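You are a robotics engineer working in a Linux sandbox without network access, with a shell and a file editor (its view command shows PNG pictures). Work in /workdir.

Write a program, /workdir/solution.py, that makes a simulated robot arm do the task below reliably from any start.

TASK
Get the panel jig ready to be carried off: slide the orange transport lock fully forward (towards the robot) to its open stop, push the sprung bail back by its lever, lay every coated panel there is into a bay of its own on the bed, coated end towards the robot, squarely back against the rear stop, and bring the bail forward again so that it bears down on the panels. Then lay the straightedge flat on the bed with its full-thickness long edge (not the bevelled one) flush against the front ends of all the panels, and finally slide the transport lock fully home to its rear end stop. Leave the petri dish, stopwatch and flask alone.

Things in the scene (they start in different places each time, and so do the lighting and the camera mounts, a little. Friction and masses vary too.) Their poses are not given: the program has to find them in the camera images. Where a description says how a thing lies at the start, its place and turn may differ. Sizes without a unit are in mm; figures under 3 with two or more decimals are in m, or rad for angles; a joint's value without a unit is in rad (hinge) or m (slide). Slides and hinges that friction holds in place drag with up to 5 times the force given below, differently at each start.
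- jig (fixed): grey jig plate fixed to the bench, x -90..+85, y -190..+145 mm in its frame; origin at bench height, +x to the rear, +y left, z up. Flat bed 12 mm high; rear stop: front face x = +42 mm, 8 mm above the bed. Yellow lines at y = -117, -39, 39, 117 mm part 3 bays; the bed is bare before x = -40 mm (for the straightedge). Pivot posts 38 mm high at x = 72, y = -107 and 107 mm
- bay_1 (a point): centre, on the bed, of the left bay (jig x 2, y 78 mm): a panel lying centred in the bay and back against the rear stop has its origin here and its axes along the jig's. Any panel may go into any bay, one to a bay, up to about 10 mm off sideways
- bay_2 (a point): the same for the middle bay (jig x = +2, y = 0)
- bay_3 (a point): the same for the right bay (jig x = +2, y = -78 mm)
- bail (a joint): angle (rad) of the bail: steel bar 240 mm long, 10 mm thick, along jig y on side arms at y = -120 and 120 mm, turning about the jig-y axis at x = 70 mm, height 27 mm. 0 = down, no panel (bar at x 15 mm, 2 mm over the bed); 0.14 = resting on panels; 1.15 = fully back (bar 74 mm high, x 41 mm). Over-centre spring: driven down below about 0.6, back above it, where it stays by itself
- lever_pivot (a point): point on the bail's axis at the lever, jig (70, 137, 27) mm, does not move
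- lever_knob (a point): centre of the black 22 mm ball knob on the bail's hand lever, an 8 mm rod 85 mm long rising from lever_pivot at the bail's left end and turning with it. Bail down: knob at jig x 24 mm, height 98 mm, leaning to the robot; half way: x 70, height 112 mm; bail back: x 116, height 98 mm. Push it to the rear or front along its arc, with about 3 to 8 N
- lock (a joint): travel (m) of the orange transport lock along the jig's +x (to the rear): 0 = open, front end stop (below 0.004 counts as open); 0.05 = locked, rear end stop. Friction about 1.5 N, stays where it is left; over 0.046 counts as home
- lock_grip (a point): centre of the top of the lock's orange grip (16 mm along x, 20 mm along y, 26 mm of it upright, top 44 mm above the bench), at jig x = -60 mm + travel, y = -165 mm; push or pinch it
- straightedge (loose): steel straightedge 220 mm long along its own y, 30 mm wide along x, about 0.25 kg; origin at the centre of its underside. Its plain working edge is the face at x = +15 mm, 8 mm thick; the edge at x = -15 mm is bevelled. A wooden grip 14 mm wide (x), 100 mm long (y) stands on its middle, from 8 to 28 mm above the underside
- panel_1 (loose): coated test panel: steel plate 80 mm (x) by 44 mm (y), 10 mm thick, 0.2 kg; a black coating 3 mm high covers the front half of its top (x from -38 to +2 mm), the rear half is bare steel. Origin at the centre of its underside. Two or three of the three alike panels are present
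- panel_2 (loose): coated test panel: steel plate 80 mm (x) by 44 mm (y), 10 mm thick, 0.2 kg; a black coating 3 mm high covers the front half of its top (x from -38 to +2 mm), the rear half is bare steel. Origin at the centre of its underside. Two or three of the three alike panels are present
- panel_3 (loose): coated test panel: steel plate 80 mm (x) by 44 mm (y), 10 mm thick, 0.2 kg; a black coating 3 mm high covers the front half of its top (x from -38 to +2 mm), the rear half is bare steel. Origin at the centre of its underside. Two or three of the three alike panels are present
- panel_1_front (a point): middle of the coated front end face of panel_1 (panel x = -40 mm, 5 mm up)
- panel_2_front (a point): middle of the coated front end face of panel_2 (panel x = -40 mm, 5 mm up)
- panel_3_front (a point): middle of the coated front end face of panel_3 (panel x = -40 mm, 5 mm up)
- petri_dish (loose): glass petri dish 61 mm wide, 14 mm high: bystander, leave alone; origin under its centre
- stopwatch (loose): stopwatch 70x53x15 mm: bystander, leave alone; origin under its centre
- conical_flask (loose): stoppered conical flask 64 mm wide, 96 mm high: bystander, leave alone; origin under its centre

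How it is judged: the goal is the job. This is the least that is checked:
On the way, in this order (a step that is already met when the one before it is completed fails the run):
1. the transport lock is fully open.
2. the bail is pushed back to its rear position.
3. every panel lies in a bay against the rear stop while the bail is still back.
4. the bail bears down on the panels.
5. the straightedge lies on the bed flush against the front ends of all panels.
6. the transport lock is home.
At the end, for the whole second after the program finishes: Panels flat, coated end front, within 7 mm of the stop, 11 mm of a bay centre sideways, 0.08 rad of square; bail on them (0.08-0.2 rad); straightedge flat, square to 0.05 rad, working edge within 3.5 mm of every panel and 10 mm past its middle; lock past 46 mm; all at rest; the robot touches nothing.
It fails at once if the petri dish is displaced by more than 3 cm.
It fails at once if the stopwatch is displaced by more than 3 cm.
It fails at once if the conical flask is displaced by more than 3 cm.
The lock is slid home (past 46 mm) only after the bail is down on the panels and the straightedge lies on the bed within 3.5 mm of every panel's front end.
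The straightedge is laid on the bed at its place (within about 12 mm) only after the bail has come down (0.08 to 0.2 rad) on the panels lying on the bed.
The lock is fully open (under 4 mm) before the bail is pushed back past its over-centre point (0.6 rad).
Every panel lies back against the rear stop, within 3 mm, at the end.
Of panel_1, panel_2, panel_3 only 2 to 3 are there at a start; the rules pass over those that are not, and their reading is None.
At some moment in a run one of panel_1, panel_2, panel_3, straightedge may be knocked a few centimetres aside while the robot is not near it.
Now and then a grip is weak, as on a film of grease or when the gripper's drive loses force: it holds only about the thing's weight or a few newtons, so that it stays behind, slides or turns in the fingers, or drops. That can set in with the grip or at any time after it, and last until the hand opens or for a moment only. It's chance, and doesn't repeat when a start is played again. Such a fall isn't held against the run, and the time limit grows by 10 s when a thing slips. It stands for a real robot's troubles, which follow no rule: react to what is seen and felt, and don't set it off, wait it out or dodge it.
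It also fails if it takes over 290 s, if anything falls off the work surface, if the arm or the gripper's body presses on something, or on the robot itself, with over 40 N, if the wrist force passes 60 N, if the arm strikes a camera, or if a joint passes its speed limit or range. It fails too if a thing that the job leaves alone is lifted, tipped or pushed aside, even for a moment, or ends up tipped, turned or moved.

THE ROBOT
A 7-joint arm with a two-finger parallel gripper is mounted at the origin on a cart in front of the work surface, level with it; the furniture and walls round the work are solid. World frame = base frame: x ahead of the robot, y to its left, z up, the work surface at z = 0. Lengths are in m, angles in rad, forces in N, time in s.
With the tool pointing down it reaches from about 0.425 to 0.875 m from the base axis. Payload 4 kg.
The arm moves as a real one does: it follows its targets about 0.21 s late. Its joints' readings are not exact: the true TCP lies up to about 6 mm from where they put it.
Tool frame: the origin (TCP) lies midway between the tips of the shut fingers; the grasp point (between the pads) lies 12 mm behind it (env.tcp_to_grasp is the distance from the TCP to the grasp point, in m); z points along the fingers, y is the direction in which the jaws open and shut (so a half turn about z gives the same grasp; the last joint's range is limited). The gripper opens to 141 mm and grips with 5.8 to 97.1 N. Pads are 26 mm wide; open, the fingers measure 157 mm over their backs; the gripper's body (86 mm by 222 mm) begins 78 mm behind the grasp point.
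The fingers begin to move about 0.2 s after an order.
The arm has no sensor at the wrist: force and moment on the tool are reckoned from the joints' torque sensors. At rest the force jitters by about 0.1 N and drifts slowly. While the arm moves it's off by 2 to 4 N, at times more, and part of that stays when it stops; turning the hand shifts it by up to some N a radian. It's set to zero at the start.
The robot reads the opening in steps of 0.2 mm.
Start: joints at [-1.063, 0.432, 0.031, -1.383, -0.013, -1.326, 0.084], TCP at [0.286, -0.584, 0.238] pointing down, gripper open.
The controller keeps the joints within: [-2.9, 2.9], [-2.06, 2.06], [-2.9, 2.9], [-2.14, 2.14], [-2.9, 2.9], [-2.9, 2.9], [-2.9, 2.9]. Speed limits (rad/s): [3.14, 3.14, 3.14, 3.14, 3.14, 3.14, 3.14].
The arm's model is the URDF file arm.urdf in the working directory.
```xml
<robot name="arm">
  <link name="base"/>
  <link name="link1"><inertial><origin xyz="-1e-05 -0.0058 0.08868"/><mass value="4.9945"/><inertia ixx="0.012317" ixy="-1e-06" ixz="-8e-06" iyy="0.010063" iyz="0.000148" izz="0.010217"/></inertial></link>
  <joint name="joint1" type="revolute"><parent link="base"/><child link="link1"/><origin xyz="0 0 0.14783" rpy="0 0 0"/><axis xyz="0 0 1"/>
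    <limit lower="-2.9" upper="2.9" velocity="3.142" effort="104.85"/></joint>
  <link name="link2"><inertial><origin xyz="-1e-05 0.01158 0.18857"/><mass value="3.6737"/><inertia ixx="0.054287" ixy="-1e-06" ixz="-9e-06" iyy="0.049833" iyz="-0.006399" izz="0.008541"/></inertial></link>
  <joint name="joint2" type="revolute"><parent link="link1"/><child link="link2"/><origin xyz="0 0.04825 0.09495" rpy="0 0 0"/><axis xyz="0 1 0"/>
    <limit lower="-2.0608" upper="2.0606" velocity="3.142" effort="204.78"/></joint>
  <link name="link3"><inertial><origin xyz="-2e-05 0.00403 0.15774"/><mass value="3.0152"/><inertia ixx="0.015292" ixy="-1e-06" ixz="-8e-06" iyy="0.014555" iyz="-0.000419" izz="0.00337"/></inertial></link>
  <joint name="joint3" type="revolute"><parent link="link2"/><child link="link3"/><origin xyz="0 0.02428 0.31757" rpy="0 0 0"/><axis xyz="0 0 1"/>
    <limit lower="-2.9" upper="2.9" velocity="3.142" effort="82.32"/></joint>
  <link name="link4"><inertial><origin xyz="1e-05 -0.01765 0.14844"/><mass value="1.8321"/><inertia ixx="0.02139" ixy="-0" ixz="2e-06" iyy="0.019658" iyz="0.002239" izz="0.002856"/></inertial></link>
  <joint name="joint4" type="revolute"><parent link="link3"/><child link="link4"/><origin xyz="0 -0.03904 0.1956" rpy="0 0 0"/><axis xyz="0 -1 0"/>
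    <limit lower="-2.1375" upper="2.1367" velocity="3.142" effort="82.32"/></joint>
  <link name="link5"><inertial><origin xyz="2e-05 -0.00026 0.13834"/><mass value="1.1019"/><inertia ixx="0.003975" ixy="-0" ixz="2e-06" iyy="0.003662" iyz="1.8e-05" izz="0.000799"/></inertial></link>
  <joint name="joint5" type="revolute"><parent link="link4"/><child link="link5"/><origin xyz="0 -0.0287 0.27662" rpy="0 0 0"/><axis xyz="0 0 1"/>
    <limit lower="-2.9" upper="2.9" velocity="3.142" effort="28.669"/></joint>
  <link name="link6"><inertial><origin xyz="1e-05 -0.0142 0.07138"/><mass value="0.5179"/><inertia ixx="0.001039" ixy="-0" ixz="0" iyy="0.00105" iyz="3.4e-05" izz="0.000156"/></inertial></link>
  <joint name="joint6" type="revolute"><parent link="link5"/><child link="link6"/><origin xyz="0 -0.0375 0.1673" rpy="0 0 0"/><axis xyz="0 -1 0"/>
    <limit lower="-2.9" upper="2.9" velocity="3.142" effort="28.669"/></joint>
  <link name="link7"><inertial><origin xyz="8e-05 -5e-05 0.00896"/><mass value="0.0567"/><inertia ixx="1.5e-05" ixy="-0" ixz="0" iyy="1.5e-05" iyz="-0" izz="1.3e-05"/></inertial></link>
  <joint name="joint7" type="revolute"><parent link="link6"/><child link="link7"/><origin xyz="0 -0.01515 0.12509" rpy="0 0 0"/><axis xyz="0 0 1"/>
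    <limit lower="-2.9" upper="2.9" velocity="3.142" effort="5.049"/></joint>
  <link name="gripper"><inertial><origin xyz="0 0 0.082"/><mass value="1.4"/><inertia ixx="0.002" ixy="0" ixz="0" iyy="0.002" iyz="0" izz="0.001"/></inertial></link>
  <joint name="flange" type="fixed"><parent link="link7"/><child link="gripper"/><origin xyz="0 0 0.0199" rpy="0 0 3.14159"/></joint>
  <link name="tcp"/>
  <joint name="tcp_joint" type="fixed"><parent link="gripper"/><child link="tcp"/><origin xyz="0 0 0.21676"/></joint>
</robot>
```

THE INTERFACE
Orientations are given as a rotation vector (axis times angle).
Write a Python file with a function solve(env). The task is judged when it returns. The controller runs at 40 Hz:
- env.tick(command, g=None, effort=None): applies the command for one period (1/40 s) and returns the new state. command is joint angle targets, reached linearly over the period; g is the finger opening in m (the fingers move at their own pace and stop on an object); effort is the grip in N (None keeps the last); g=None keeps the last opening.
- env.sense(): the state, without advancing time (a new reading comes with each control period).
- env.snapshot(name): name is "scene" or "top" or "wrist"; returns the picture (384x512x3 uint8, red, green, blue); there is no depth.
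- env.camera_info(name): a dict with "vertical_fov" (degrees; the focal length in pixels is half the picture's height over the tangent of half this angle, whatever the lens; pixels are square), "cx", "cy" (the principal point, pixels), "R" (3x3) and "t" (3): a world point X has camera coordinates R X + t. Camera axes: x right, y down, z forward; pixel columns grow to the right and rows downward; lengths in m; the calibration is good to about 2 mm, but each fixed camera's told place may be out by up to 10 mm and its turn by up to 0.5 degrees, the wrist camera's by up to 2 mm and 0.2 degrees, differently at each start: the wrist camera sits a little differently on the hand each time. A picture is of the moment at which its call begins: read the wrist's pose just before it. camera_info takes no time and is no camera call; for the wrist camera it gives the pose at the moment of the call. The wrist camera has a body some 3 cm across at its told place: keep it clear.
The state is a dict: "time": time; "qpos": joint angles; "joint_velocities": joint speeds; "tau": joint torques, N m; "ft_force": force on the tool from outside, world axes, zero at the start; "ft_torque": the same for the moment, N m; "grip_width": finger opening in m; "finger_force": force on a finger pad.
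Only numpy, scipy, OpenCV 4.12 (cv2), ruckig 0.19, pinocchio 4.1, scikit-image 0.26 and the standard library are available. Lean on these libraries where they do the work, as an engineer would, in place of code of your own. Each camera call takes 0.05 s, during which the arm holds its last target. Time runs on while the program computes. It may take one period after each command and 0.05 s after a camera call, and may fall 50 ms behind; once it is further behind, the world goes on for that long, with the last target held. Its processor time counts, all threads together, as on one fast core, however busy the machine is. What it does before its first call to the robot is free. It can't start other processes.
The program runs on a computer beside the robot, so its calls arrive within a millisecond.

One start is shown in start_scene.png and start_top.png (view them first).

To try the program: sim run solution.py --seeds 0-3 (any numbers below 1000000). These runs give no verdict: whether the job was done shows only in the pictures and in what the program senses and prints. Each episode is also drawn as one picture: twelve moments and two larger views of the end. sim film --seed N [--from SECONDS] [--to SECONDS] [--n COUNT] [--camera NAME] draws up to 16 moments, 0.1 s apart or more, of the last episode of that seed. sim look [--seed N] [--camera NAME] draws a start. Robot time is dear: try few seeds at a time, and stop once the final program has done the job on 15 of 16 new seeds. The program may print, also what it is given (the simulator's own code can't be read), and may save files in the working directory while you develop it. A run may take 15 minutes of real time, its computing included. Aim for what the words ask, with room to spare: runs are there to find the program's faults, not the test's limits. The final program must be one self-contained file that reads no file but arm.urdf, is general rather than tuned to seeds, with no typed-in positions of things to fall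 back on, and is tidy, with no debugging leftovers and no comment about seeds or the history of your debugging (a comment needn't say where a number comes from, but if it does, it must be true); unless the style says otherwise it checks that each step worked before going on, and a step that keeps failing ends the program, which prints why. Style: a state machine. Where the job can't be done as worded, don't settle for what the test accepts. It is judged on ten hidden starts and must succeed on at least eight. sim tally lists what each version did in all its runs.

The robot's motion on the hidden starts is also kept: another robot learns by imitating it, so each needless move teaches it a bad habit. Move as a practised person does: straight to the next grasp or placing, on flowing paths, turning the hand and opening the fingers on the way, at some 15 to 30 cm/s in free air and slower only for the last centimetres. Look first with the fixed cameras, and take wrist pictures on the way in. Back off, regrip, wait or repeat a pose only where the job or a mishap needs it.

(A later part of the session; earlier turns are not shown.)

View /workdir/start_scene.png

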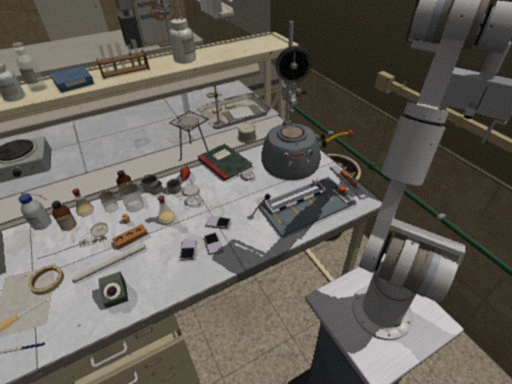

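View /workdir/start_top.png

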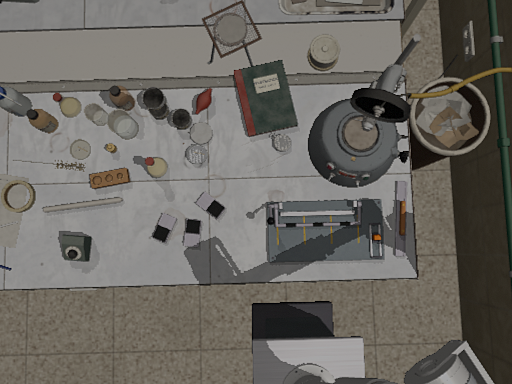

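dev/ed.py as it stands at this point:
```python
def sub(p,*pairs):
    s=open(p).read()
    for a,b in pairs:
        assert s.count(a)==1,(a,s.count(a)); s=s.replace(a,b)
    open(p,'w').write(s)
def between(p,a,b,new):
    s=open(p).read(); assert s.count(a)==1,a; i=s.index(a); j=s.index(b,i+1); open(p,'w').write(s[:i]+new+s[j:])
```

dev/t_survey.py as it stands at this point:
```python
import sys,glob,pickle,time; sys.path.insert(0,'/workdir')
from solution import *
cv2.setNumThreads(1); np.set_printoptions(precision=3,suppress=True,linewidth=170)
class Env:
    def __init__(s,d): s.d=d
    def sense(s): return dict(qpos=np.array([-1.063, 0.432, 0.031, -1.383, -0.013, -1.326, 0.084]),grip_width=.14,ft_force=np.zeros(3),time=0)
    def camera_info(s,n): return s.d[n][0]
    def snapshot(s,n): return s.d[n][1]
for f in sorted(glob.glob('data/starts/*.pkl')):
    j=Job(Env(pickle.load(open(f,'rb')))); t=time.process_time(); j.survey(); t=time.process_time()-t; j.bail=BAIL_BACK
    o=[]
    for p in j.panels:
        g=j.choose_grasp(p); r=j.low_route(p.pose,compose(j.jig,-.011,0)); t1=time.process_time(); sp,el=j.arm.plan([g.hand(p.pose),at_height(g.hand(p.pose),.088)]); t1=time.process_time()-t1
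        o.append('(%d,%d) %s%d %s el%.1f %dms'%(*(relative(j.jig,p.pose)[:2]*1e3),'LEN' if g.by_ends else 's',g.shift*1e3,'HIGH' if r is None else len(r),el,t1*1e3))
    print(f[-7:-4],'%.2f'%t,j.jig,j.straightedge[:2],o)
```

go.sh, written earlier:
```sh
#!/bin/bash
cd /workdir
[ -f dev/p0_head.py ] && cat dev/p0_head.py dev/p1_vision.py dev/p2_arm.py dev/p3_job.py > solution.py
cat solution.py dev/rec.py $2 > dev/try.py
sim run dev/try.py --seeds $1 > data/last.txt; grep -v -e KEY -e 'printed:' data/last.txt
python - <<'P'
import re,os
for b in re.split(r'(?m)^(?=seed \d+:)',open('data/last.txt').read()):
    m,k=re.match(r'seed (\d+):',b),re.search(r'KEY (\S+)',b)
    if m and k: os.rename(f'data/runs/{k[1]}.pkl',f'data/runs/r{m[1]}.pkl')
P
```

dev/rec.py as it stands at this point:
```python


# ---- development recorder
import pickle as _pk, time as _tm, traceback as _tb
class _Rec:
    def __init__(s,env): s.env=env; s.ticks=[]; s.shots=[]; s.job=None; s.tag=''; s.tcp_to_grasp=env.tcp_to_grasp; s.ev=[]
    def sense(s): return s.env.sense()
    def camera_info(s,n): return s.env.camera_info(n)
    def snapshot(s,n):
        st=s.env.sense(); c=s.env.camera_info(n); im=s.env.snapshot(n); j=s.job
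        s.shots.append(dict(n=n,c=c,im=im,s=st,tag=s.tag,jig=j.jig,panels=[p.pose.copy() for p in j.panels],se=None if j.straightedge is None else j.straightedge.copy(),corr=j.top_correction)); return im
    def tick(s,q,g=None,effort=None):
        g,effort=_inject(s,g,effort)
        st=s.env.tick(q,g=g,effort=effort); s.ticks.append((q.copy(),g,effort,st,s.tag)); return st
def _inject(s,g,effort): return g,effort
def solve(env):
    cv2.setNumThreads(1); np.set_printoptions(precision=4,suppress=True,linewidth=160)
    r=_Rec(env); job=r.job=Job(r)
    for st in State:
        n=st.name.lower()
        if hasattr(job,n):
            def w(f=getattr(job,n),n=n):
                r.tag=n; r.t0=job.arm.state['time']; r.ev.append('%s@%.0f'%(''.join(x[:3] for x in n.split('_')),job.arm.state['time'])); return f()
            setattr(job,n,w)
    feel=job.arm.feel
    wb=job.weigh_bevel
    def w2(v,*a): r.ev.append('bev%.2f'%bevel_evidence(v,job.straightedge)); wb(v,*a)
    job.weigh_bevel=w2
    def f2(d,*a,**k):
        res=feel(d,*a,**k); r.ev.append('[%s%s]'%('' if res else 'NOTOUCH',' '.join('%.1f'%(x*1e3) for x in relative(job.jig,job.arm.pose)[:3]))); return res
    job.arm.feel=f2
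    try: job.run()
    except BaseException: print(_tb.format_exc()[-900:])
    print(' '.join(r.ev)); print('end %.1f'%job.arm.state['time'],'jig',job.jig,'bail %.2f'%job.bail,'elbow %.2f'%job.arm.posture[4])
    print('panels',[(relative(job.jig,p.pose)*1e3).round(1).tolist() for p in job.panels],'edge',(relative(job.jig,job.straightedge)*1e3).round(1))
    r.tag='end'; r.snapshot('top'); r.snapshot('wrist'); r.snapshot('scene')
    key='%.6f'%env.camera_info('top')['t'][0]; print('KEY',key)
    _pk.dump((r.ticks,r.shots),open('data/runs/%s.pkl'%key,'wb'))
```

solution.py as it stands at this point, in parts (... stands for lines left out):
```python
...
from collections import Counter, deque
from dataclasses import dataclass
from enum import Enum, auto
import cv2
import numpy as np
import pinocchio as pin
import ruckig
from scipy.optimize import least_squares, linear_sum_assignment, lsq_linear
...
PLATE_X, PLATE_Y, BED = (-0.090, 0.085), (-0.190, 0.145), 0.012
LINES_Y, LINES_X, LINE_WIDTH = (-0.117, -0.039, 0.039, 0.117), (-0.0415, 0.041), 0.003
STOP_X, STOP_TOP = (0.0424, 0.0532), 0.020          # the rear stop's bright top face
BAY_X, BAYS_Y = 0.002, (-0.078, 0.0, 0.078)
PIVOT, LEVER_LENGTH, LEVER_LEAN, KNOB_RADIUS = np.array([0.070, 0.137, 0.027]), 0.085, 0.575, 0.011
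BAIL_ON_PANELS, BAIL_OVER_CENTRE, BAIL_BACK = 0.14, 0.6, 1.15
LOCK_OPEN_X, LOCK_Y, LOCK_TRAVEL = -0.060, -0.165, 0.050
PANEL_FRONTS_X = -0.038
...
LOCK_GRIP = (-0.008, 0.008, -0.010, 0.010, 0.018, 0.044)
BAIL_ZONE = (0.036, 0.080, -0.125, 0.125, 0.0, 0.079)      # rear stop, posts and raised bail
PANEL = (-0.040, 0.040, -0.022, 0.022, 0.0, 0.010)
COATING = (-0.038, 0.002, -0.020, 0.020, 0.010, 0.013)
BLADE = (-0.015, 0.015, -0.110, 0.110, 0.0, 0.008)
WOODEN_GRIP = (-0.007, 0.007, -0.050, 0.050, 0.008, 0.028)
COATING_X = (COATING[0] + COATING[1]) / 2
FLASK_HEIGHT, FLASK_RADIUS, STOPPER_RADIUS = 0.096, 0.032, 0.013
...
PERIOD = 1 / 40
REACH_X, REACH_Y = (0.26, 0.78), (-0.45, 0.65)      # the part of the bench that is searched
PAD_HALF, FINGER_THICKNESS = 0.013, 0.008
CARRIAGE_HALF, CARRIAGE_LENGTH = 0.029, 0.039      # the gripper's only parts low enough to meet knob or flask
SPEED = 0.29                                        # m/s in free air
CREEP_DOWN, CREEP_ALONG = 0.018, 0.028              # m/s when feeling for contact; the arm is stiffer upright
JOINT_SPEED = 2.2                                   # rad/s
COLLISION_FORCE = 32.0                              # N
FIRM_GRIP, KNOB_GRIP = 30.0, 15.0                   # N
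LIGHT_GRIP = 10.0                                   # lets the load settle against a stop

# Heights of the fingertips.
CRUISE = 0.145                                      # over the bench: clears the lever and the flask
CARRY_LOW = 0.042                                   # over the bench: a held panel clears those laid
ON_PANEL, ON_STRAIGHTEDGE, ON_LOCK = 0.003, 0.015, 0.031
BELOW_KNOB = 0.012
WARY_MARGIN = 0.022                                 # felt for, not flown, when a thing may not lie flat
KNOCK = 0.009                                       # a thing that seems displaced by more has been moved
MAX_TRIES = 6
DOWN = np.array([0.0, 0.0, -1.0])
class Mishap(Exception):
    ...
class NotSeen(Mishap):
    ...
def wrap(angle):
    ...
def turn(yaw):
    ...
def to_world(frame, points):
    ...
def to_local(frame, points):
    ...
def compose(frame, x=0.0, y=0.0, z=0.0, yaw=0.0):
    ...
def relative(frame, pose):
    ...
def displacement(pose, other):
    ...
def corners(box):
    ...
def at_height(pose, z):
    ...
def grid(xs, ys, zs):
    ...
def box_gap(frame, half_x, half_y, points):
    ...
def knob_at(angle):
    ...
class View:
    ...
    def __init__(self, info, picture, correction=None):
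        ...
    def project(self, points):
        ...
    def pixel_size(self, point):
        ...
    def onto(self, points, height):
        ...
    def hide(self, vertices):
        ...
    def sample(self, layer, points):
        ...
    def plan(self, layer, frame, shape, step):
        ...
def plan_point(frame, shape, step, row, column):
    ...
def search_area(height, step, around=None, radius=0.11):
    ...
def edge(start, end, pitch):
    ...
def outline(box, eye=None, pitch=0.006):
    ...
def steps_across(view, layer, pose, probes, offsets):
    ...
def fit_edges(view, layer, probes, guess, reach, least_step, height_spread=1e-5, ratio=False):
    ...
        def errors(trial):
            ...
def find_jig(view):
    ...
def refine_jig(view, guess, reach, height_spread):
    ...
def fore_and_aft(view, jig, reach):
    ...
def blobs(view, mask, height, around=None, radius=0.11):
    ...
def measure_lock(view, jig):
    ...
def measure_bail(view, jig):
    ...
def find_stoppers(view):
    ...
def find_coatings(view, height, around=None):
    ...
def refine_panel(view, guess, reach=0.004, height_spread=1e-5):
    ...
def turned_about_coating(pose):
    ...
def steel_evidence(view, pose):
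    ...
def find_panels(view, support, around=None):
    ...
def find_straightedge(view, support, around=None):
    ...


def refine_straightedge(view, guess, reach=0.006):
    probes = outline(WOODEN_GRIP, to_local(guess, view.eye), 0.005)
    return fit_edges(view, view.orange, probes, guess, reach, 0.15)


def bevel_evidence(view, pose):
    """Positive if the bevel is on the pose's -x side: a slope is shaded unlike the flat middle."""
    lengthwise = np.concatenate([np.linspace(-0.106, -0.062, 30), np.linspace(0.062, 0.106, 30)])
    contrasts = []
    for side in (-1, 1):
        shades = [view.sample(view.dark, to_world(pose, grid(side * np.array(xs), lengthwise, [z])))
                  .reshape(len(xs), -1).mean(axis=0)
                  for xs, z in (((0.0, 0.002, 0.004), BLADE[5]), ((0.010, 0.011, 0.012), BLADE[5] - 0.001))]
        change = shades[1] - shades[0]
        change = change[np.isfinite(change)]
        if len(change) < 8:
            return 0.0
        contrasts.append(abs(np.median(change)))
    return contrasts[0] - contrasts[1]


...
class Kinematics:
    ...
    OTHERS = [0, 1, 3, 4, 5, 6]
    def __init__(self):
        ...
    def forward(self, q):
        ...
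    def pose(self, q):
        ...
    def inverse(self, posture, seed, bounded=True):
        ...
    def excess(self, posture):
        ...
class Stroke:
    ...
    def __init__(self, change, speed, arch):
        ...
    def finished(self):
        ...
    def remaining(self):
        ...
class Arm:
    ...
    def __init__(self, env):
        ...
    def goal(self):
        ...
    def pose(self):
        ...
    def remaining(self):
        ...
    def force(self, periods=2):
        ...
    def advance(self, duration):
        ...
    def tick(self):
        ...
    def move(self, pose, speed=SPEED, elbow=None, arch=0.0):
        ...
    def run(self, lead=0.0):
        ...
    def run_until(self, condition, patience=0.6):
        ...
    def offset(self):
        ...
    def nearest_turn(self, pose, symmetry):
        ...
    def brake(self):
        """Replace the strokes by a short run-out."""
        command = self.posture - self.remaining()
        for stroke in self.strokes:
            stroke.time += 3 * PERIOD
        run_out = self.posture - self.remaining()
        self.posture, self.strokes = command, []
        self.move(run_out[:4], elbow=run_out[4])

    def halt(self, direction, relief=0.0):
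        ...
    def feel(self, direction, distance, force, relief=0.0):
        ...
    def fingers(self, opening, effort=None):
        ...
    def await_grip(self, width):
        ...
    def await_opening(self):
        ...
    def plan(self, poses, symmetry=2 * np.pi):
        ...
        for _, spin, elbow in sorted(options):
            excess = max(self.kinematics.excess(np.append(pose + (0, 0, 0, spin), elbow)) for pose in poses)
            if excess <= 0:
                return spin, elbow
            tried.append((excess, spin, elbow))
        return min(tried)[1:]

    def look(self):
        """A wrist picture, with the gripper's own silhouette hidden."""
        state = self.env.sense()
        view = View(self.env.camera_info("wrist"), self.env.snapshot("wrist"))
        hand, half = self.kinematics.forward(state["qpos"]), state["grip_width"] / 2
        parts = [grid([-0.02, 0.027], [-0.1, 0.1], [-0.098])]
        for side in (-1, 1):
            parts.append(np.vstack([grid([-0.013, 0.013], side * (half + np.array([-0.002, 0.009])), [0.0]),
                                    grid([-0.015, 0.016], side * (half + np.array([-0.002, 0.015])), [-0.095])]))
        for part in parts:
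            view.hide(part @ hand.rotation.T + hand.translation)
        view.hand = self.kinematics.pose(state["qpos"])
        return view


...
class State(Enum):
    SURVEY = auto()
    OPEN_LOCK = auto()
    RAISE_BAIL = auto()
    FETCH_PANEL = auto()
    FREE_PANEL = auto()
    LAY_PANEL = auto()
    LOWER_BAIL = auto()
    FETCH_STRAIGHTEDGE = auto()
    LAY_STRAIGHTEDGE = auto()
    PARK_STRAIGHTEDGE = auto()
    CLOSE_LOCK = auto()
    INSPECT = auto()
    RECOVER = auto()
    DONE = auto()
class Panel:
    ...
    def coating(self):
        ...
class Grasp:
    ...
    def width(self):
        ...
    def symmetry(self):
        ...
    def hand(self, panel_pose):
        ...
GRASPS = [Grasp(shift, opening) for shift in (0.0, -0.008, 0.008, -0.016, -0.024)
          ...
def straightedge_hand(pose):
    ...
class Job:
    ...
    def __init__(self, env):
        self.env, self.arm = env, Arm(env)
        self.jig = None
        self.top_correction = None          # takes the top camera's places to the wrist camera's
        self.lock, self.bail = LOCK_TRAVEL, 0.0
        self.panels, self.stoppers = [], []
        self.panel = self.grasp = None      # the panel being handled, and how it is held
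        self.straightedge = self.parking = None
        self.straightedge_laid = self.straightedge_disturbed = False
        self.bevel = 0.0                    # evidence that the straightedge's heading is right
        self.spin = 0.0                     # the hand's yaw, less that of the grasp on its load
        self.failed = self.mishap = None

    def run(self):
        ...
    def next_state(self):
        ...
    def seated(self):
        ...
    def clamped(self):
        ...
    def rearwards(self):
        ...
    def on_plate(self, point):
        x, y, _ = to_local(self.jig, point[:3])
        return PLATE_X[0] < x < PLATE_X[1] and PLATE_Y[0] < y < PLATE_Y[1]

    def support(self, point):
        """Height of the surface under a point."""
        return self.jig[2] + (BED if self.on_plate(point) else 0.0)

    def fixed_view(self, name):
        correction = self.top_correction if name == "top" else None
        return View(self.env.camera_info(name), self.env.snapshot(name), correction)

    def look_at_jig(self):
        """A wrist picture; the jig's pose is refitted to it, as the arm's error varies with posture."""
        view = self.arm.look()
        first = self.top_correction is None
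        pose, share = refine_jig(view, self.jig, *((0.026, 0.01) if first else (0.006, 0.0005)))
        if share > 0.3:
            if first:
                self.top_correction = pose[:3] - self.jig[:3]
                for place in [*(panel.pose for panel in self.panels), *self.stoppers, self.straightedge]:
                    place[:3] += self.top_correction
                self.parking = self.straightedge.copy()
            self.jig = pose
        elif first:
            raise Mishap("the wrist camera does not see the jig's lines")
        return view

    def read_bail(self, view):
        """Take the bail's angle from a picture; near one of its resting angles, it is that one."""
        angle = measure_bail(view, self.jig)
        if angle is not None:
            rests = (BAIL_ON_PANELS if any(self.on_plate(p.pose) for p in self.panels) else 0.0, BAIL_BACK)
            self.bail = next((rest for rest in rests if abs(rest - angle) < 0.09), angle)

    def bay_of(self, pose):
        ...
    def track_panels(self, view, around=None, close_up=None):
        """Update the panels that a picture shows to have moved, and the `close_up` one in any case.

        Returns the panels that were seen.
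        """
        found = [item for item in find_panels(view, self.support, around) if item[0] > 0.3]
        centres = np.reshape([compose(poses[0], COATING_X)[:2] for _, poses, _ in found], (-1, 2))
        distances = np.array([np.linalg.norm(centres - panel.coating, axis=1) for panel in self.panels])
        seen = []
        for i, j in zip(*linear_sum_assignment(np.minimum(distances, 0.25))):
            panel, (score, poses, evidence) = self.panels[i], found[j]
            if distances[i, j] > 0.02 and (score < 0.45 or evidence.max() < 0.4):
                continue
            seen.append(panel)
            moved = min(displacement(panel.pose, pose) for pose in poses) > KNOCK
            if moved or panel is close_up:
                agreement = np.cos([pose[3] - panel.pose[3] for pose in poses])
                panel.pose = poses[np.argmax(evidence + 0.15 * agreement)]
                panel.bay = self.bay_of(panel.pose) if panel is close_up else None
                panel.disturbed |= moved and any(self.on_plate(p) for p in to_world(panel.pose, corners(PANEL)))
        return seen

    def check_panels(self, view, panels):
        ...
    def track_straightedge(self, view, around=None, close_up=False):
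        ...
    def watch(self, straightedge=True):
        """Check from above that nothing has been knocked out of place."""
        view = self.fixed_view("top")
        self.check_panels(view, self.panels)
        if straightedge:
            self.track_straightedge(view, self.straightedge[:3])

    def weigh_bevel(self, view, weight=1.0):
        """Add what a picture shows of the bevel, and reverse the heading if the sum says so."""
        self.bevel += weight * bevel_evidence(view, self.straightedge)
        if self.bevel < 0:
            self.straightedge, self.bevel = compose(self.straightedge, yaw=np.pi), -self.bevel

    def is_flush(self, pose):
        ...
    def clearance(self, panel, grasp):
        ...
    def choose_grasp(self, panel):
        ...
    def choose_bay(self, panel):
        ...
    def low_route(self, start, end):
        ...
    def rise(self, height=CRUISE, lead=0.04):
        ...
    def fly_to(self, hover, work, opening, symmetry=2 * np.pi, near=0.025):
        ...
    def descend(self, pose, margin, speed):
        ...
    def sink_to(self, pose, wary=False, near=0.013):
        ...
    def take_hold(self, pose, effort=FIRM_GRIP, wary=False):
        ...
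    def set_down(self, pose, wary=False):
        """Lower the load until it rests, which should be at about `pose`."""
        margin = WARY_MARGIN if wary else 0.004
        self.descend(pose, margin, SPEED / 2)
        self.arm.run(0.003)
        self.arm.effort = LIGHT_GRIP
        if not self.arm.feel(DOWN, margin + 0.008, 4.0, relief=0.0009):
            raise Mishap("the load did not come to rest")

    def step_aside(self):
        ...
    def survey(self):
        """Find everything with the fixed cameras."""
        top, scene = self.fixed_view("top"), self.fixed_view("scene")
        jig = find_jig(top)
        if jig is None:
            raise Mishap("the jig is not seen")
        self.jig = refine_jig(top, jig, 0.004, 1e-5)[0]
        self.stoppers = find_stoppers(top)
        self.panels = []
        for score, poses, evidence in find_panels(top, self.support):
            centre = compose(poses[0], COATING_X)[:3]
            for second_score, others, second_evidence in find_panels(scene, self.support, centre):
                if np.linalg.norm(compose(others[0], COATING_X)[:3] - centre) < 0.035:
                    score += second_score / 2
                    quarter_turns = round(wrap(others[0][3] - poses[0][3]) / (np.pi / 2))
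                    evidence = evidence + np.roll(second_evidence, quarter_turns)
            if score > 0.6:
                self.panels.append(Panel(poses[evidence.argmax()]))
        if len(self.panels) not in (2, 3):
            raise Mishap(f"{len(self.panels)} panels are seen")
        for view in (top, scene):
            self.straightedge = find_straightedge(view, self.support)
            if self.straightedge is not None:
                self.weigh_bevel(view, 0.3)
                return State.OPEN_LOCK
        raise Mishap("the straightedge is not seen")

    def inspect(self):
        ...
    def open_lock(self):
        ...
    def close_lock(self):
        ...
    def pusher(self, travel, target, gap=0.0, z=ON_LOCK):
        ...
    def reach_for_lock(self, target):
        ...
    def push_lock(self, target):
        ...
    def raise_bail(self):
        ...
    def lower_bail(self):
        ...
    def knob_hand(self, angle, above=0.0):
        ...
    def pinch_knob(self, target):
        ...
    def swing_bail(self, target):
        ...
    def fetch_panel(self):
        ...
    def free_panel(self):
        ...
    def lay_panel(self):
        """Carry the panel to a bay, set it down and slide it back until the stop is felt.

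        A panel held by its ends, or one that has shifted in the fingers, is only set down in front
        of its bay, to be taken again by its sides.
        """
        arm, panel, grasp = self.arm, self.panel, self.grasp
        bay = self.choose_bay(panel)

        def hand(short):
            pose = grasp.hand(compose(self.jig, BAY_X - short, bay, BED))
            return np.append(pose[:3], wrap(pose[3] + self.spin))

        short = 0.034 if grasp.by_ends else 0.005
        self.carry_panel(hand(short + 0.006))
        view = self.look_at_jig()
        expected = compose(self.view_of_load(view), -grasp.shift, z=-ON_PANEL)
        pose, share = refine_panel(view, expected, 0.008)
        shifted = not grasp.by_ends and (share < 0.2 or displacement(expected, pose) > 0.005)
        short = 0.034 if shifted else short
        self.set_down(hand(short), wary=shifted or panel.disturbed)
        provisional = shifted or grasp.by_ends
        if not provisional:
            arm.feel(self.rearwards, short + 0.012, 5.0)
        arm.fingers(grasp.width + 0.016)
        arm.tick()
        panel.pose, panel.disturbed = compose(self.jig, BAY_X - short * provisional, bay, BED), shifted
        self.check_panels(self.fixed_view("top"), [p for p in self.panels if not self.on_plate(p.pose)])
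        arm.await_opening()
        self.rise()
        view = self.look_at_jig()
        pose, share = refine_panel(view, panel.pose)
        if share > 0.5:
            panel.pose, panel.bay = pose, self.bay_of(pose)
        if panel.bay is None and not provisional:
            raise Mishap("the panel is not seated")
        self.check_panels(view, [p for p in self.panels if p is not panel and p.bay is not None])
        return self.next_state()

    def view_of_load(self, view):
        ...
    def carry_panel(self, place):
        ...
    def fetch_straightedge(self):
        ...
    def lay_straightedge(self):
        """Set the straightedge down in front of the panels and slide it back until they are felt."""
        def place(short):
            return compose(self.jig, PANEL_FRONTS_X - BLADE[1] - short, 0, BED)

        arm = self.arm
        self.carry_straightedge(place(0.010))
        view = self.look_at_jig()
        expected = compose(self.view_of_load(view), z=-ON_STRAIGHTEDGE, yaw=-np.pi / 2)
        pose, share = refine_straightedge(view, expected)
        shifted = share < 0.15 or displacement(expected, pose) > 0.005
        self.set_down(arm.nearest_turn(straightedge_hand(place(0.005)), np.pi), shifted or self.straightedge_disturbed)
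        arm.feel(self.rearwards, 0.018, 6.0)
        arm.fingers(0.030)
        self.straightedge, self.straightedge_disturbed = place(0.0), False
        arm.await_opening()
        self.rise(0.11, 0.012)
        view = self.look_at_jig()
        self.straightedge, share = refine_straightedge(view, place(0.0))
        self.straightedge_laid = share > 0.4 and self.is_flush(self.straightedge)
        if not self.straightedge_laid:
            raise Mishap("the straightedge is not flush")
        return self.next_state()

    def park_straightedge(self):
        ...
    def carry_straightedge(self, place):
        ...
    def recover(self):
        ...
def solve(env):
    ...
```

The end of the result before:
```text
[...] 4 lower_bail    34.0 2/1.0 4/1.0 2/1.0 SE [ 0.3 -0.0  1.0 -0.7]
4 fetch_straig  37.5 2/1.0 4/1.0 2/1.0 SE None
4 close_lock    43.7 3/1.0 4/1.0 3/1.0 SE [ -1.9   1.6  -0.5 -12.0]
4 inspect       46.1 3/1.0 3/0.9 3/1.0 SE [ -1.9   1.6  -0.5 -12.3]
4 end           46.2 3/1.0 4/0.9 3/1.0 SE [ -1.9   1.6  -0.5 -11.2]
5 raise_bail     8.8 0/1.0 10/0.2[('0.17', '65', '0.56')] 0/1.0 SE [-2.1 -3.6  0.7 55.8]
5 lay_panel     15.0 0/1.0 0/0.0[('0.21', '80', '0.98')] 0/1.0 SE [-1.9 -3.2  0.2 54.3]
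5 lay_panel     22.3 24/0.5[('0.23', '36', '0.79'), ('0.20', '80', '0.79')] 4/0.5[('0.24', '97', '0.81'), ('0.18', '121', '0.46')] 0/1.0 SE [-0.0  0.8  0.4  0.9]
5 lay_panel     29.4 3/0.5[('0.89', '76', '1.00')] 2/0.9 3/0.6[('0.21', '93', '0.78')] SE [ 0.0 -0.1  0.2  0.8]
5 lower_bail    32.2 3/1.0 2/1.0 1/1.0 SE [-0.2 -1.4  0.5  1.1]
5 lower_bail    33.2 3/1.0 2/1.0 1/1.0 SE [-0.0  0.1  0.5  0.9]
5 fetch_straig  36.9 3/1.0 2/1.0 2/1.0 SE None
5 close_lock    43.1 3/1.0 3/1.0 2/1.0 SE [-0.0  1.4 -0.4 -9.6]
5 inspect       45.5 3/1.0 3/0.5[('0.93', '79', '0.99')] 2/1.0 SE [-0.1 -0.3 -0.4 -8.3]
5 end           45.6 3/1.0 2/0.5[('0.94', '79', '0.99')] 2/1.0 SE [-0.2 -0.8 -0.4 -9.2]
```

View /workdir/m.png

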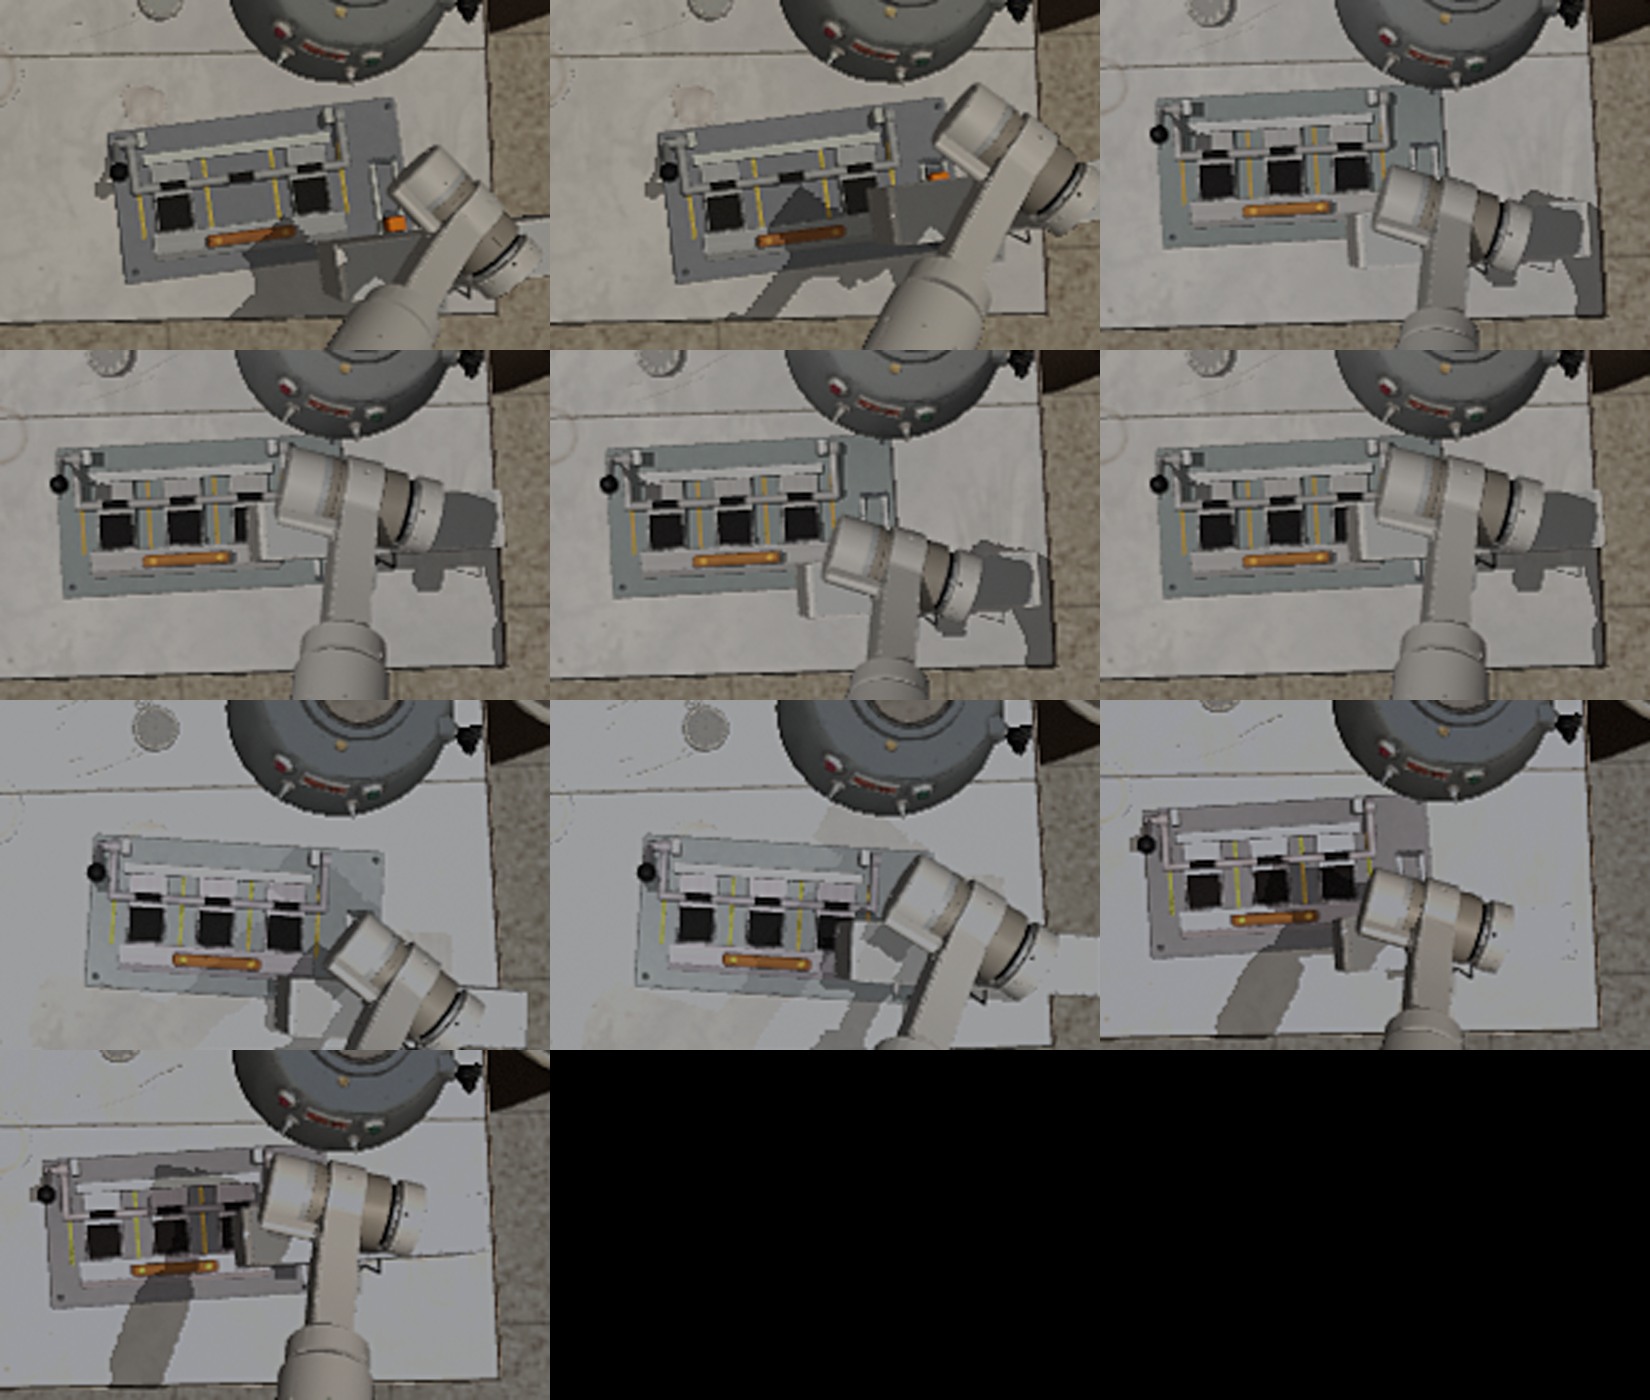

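```bash
cd /workdir; python - <<'E'
import sys; sys.path.insert(0,'dev')
from ed import *
P='solution.py'
between(P,"    def look(self):","\n\n# ------",'''    def look(self, camera="wrist", correction=None):
        """A picture, with the robot's own silhouette hidden."""
        state = self.env.sense()
        view = View(self.env.camera_info(camera), self.env.snapshot(camera), correction)
        view.hand = self.kinematics.pose(state["qpos"])
        hand, half = self.kinematics.forward(state["qpos"]), state["grip_width"] / 2
        parts = [np.vstack([grid([-0.013, 0.013], side * (half + np.array([-0.002, 0.009])), [0.0]),
                            grid([-0.015, 0.016], side * (half + np.array([-0.002, 0.015])), [-0.095])])
                 for side in (-1, 1)]
        if camera == "wrist":
            parts.append(grid([-0.02, 0.027], [-0.1, 0.1], [-0.098]))
        else:
            parts.append(grid([-0.04, 0.035], [-0.115, 0.115], [-0.22, -0.09]))
            joints = [place.translation for place in list(self.kinematics.data.oMi)[2:]]
            girth = grid(*[(-0.055, 0.055)] * 3)
            for near, far in zip(joints, joints[1:]):
                view.hide(np.vstack([near + girth, far + girth]))
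        for part in parts:
            view.hide(part @ hand.rotation.T + hand.translation)
        return view
''')
between(P,"    def fixed_view(self","    def read_bail",'''    def top_view(self):
        return self.arm.look("top", self.top_correction)

    def look_at_jig(self):
        """A wrist picture, to which the jig's pose is refitted.

        The arm's error varies with its posture, so everything else is shifted along with the jig.
        """
        view = self.arm.look()
        pose, share = refine_jig(view, self.jig, *((0.006, 0.0005) if self.jig_seen_close else (0.026, 0.01)))
        if share > 0.3:
            for place in (*(panel.pose for panel in self.panels), *self.stoppers,
                          self.straightedge, self.parking, self.top_correction):
                place[:3] += pose[:3] - self.jig[:3]
            self.jig, self.jig_seen_close = pose, True
        if not self.jig_seen_close:
            raise Mishap("the wrist camera does not see the jig's lines")
        return view

''')
s=open(P).read().replace('self.fixed_view("top"), self.fixed_view("scene")','self.top_view(), self.arm.look("scene")').replace('self.fixed_view("top")','self.top_view()'); open(P,'w').write(s)
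sub(P,("        self.jig = None\n        self.top_correction = None          #","        self.jig, self.jig_seen_close = None, False\n        self.top_correction = np.zeros(3)   #"),
("                self.weigh_bevel(view, 0.3)\n","                self.parking = self.straightedge.copy()\n"),
("def weigh_bevel(self, view, weight=1.0):","def weigh_bevel(self, view):"),("weight * bevel_evidence","bevel_evidence"),
('''            if distances[i, j] > 0.02 and (score < 0.45 or evidence.max() < 0.4):
                continue
            seen.append(panel)
            moved = min(displacement(panel.pose, pose) for pose in poses) > KNOCK
''','''            moved = min(displacement(panel.pose, pose) for pose in poses) > KNOCK
            if moved and (score < (0.4 if panel is close_up else 0.55) or evidence.max() < 0.4):
                continue
            seen.append(panel)
'''),
("FIRM_GRIP, KNOB_GRIP = 30.0, 15.0                   # N\nLIGHT_GRIP = 10.0                                   # lets the load settle against a stop","FIRM_GRIP, KNOB_GRIP = 35.0, 15.0                   # N"),
("        self.arm.effort = LIGHT_GRIP\n",""),
("0.034 if grasp.by_ends else 0.005","0.034 if grasp.by_ends else 0.006"),("straightedge_hand(place(0.005))","straightedge_hand(place(0.006))"),
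('''        """Replace the strokes by a short run-out."""''','''        """Replace the strokes by a short run-out, which does not go any lower."""'''),
("        self.move(run_out[:4], elbow=run_out[4])","        if run_out[2] < command[2]:\n            self.halt(DOWN, 0.001)\n        self.move(at_height(run_out, max(run_out[2], self.posture[2])), elbow=run_out[4])"),
)
sub('dev/rec.py',("corr=j.top_correction)","corr=j.top_correction.copy())"))
E
python dev/t_survey.py | cut -c1-170 | awk 'NR%6==0'; dev/go.sh 10,11,14,20,27,35
```

```text
005 0.64 [0.5   0.057 0.    0.053] [ 0.477 -0.259] ['(-93,316) s0 0 el0.0 0ms', '(40,227) s0 1 el0.0 0ms', '(81,376) s0 1 el0.0 0ms']
011 0.50 [ 0.448 -0.034  0.    -0.019] [ 0.5   -0.285] ['(-58,261) s0 0 el-0.2 1ms', '(52,408) s0 1 el0.0 0ms']
017 0.54 [ 0.481  0.001 -0.    -0.046] [ 0.464 -0.257] ['(-122,234) s0 0 el-0.3 2ms', '(40,311) s0 1 el0.0 0ms']
023 0.49 [ 0.486  0.027  0.    -0.102] [ 0.442 -0.216] ['(-68,233) s0 0 el0.0 0ms', '(-1,320) s0 0 el0.0 2ms']
029 0.59 [ 0.466  0.042  0.    -0.083] [ 0.44  -0.241] ['(-111,216) s0 0 el-0.2 2ms', '(-35,326) s0 0 el0.0 6ms']
035 0.61 [ 0.425 -0.009  0.     0.128] [ 0.439 -0.264] ['(68,233) s0 1 el0.0 0ms', '(186,219) s0 1 el0.0 0ms', '(167,364) s0 1 el0.0 0ms']
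seed 10: ran (46.61 s, 0.53 s of it while the program computed)
  peaks (forces smoothed over 0.04 s; joint_speed as a share of its limit): {'wrist_N': 24.54, 'joint_speed': 0.63}
    11.6 s, FETCH_PANEL: the fingers did not close on the thing.
    14.7 s, FETCH_PANEL: the fingers did not close on the thing.
    sur@0 opeloc@0 [-36.9 -165.8 30.7] raibai@5 fetpan@9 rec@12 fetpan@12 [64.1 209.7 9.5] rec@15 fetpan@16 [64.8 208.7 9.5] laypan@18 [-4.0 -77.7 22.4] [1.7 -77.3 22.3] fetpan@22 laypan@26 [-3.8 77.9 15.8] [1.6 79.7 15.9] lowbai@29 fetstr@33 bev0.17 laystr@36 [-58.9 0.0 27.6] [-53.3 -0.9 27.6] cloloc@40 [-28.9 -165.1 30.3] ins@45
    end 45.0 jig [ 0.4981  0.1273 -0.0026 -0.0424] bail 0.14 elbow -0.60
    panels [[1.6, -76.1, 12.0, 5.6], [1.3, 81.7, 12.0, -0.3]] edge [-52.6   0.2  12.    4.2]
seed 11: ran (55.45 s, 0.47 s of it while the program computed)
  peaks (forces smoothed over 0.04 s; joint_speed as a share of its limit): {'wrist_N': 28.27, 'joint_speed': 0.72}
    19.1 s, LAY_PANEL: the load slipped out of the fingers.
    35.0 s, LAY_STRAIGHTEDGE: the load slipped out of the fingers.
    42.4 s, LAY_STRAIGHTEDGE: the hand ran into something.
    sur@0 opeloc@0 [-36.3 -164.7 31.2] raibai@5 fetpan@9 laypan@11 [-3.0 -78.0 15.5] [-0.8 -78.0 15.5] fetpan@15 laypan@19 rec@19 fetpan@20 [NOTOUCH43.2 401.9 3.2] laypan@23 [-3.9 78.0 15.4] [4.3 78.8 15.4] lowbai@28 fetstr@32 bev0.21 laystr@35 rec@35 fetstr@36 bev0.33 [NOTOUCH105.3 -232.1 15.2] laystr@39 [-58.9 0.0 28.8] rec@42 [-59.0 0.0 28.7] fetstr@43 bev0.05 [NOTOUCH-61.3 2.1 27.2] laystr@46 [-58.9 0.2 27.1] [-51.2 -0.0 27.1] cloloc@49 [-26.9 -165.3 31.0] ins@54
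    end 53.9 jig [ 0.4513 -0.0372 -0.0038 -0.0249] bail 0.14 elbow -0.75
    panels [[0.3, -78.8, 12.0, -16.3], [2.4, 78.6, 12.0, -11.0]] edge [-52.6  -0.1  12.  -11.3]
seed 14: ran (44.91 s, 0.26 s of it while the program computed)
  peaks (forces smoothed over 0.04 s; joint_speed as a share of its limit): {'wrist_N': 26.37, 'joint_speed': 0.71}
    sur@0 opeloc@0 [-37.5 -165.0 30.7] raibai@5 fetpan@9 laypan@11 [-3.6 -77.5 16.3] [2.5 -77.5 16.3] fetpan@16 laypan@20 [-3.7 78.1 15.8] [1.4 79.1 15.8] lowbai@24 fetstr@28 bev-0.09 laystr@31 [-58.9 0.2 27.9] [-51.7 -1.6 28.1] cloloc@35 fetstr@38 bev0.17 cloloc@39 [-28.7 -165.2 30.5] ins@43
    end 43.4 jig [ 0.4676  0.0486 -0.001  -0.0116] bail 0.14 elbow -0.75
    panels [[2.0, -77.2, 12.0, 13.1], [1.5, 78.2, 12.0, -1.0]] edge [-53.3  -9.3  12.    7.6]
seed 20: ran (40.48 s, 0.35 s of it while the program computed)
  peaks (forces smoothed over 0.04 s; joint_speed as a share of its limit): {'wrist_N': 25.96, 'joint_speed': 0.71}
    sur@0 opeloc@0 [-37.8 -164.1 30.2] raibai@5 fetpan@9 laypan@12 [-3.3 -77.8 16.3] [1.7 -78.1 16.4] fetpan@16 laypan@19 [-3.7 77.8 15.7] [1.9 78.7 15.8] lowbai@24 fetstr@27 bev0.04 laystr@30 [-58.4 0.8 28.2] [-52.1 -1.3 28.4] cloloc@34 [-29.0 -164.8 30.1] ins@39
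    end 38.9 jig [ 0.4596 -0.0233 -0.0005 -0.0696] bail 0.14 elbow -0.75
    panels [[1.3, 79.0, 12.0, 7.6], [1.8, -78.3, 12.0, 9.3]] edge [-52.5  -1.1  12.    8.8]
seed 27: ran (48.79 s, 0.42 s of it while the program computed)
  peaks (forces smoothed over 0.04 s; joint_speed as a share of its limit): {'wrist_N': 24.62, 'joint_speed': 0.68}
    sur@0 opeloc@0 [-38.4 -165.4 31.6] raibai@6 fetpan@10 laypan@12 [-3.5 -79.1 17.3] [1.6 -78.6 17.3] fetpan@17 laypan@20 [-3.6 -0.3 15.4] [1.5 1.5 15.5] fetpan@24 laypan@27 [-3.8 76.9 16.2] [3.7 79.9 16.2] lowbai@32 fetstr@35 bev-0.16 laystr@38 [-59.1 0.5 28.0] [-51.1 -0.5 28.1] cloloc@43 [-30.3 -164.1 30.6] ins@47
    end 47.3 jig [ 0.4954  0.1202 -0.0025 -0.1043] bail 0.14 elbow -0.90
    panels [[1.5, 0.2, 12.0, 1.9], [1.6, -79.8, 12.0, 0.3], [1.5, 78.6, 12.0, 2.1]] edge [-53.2  -0.9  12.    0.9]
seed 35: ran (46.69 s, 0.34 s of it while the program computed)
  peaks (forces smoothed over 0.04 s; joint_speed as a share of its limit): {'wrist_N': 23.93, 'joint_speed': 0.71}
    sur@0 opeloc@0 [-36.8 -165.0 31.3] raibai@5 fetpan@9 laypan@11 [-2.8 -77.9 16.1] [1.8 -78.9 16.2] fetpan@16 laypan@18 [-2.1 0.2 15.4] [1.7 -0.6 15.7] fetpan@22 laypan@26 [-2.0 78.2 15.8] [2.4 78.0 15.9] lowbai@30 fetstr@33 bev-0.26 laystr@36 [-58.1 -0.5 28.2] [-51.8 -0.5 29.5] cloloc@41 [-28.2 -164.8 31.0] ins@45
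    end 45.2 jig [ 0.4215 -0.0122 -0.0016  0.1009] bail 0.14 elbow -1.35
    panels [[1.6, -0.5, 12.0, 3.5], [1.4, -79.2, 12.0, 0.2], [1.5, 78.0, 12.0, 0.3]] edge [-53.2  -1.7  12.    2.3]
seed 10 drawn, picture: /workdir/pics/film_93_10.png
seed 11 drawn, picture: /workdir/pics/film_93_11.png
seed 14 drawn, picture: /workdir/pics/film_93_14.png
seed 20 drawn, picture: /workdir/pics/film_93_20.png
seed 27 drawn, picture: /workdir/pics/film_93_27.png
seed 35 drawn, picture: /workdir/pics/film_93_35.png
6 run
```

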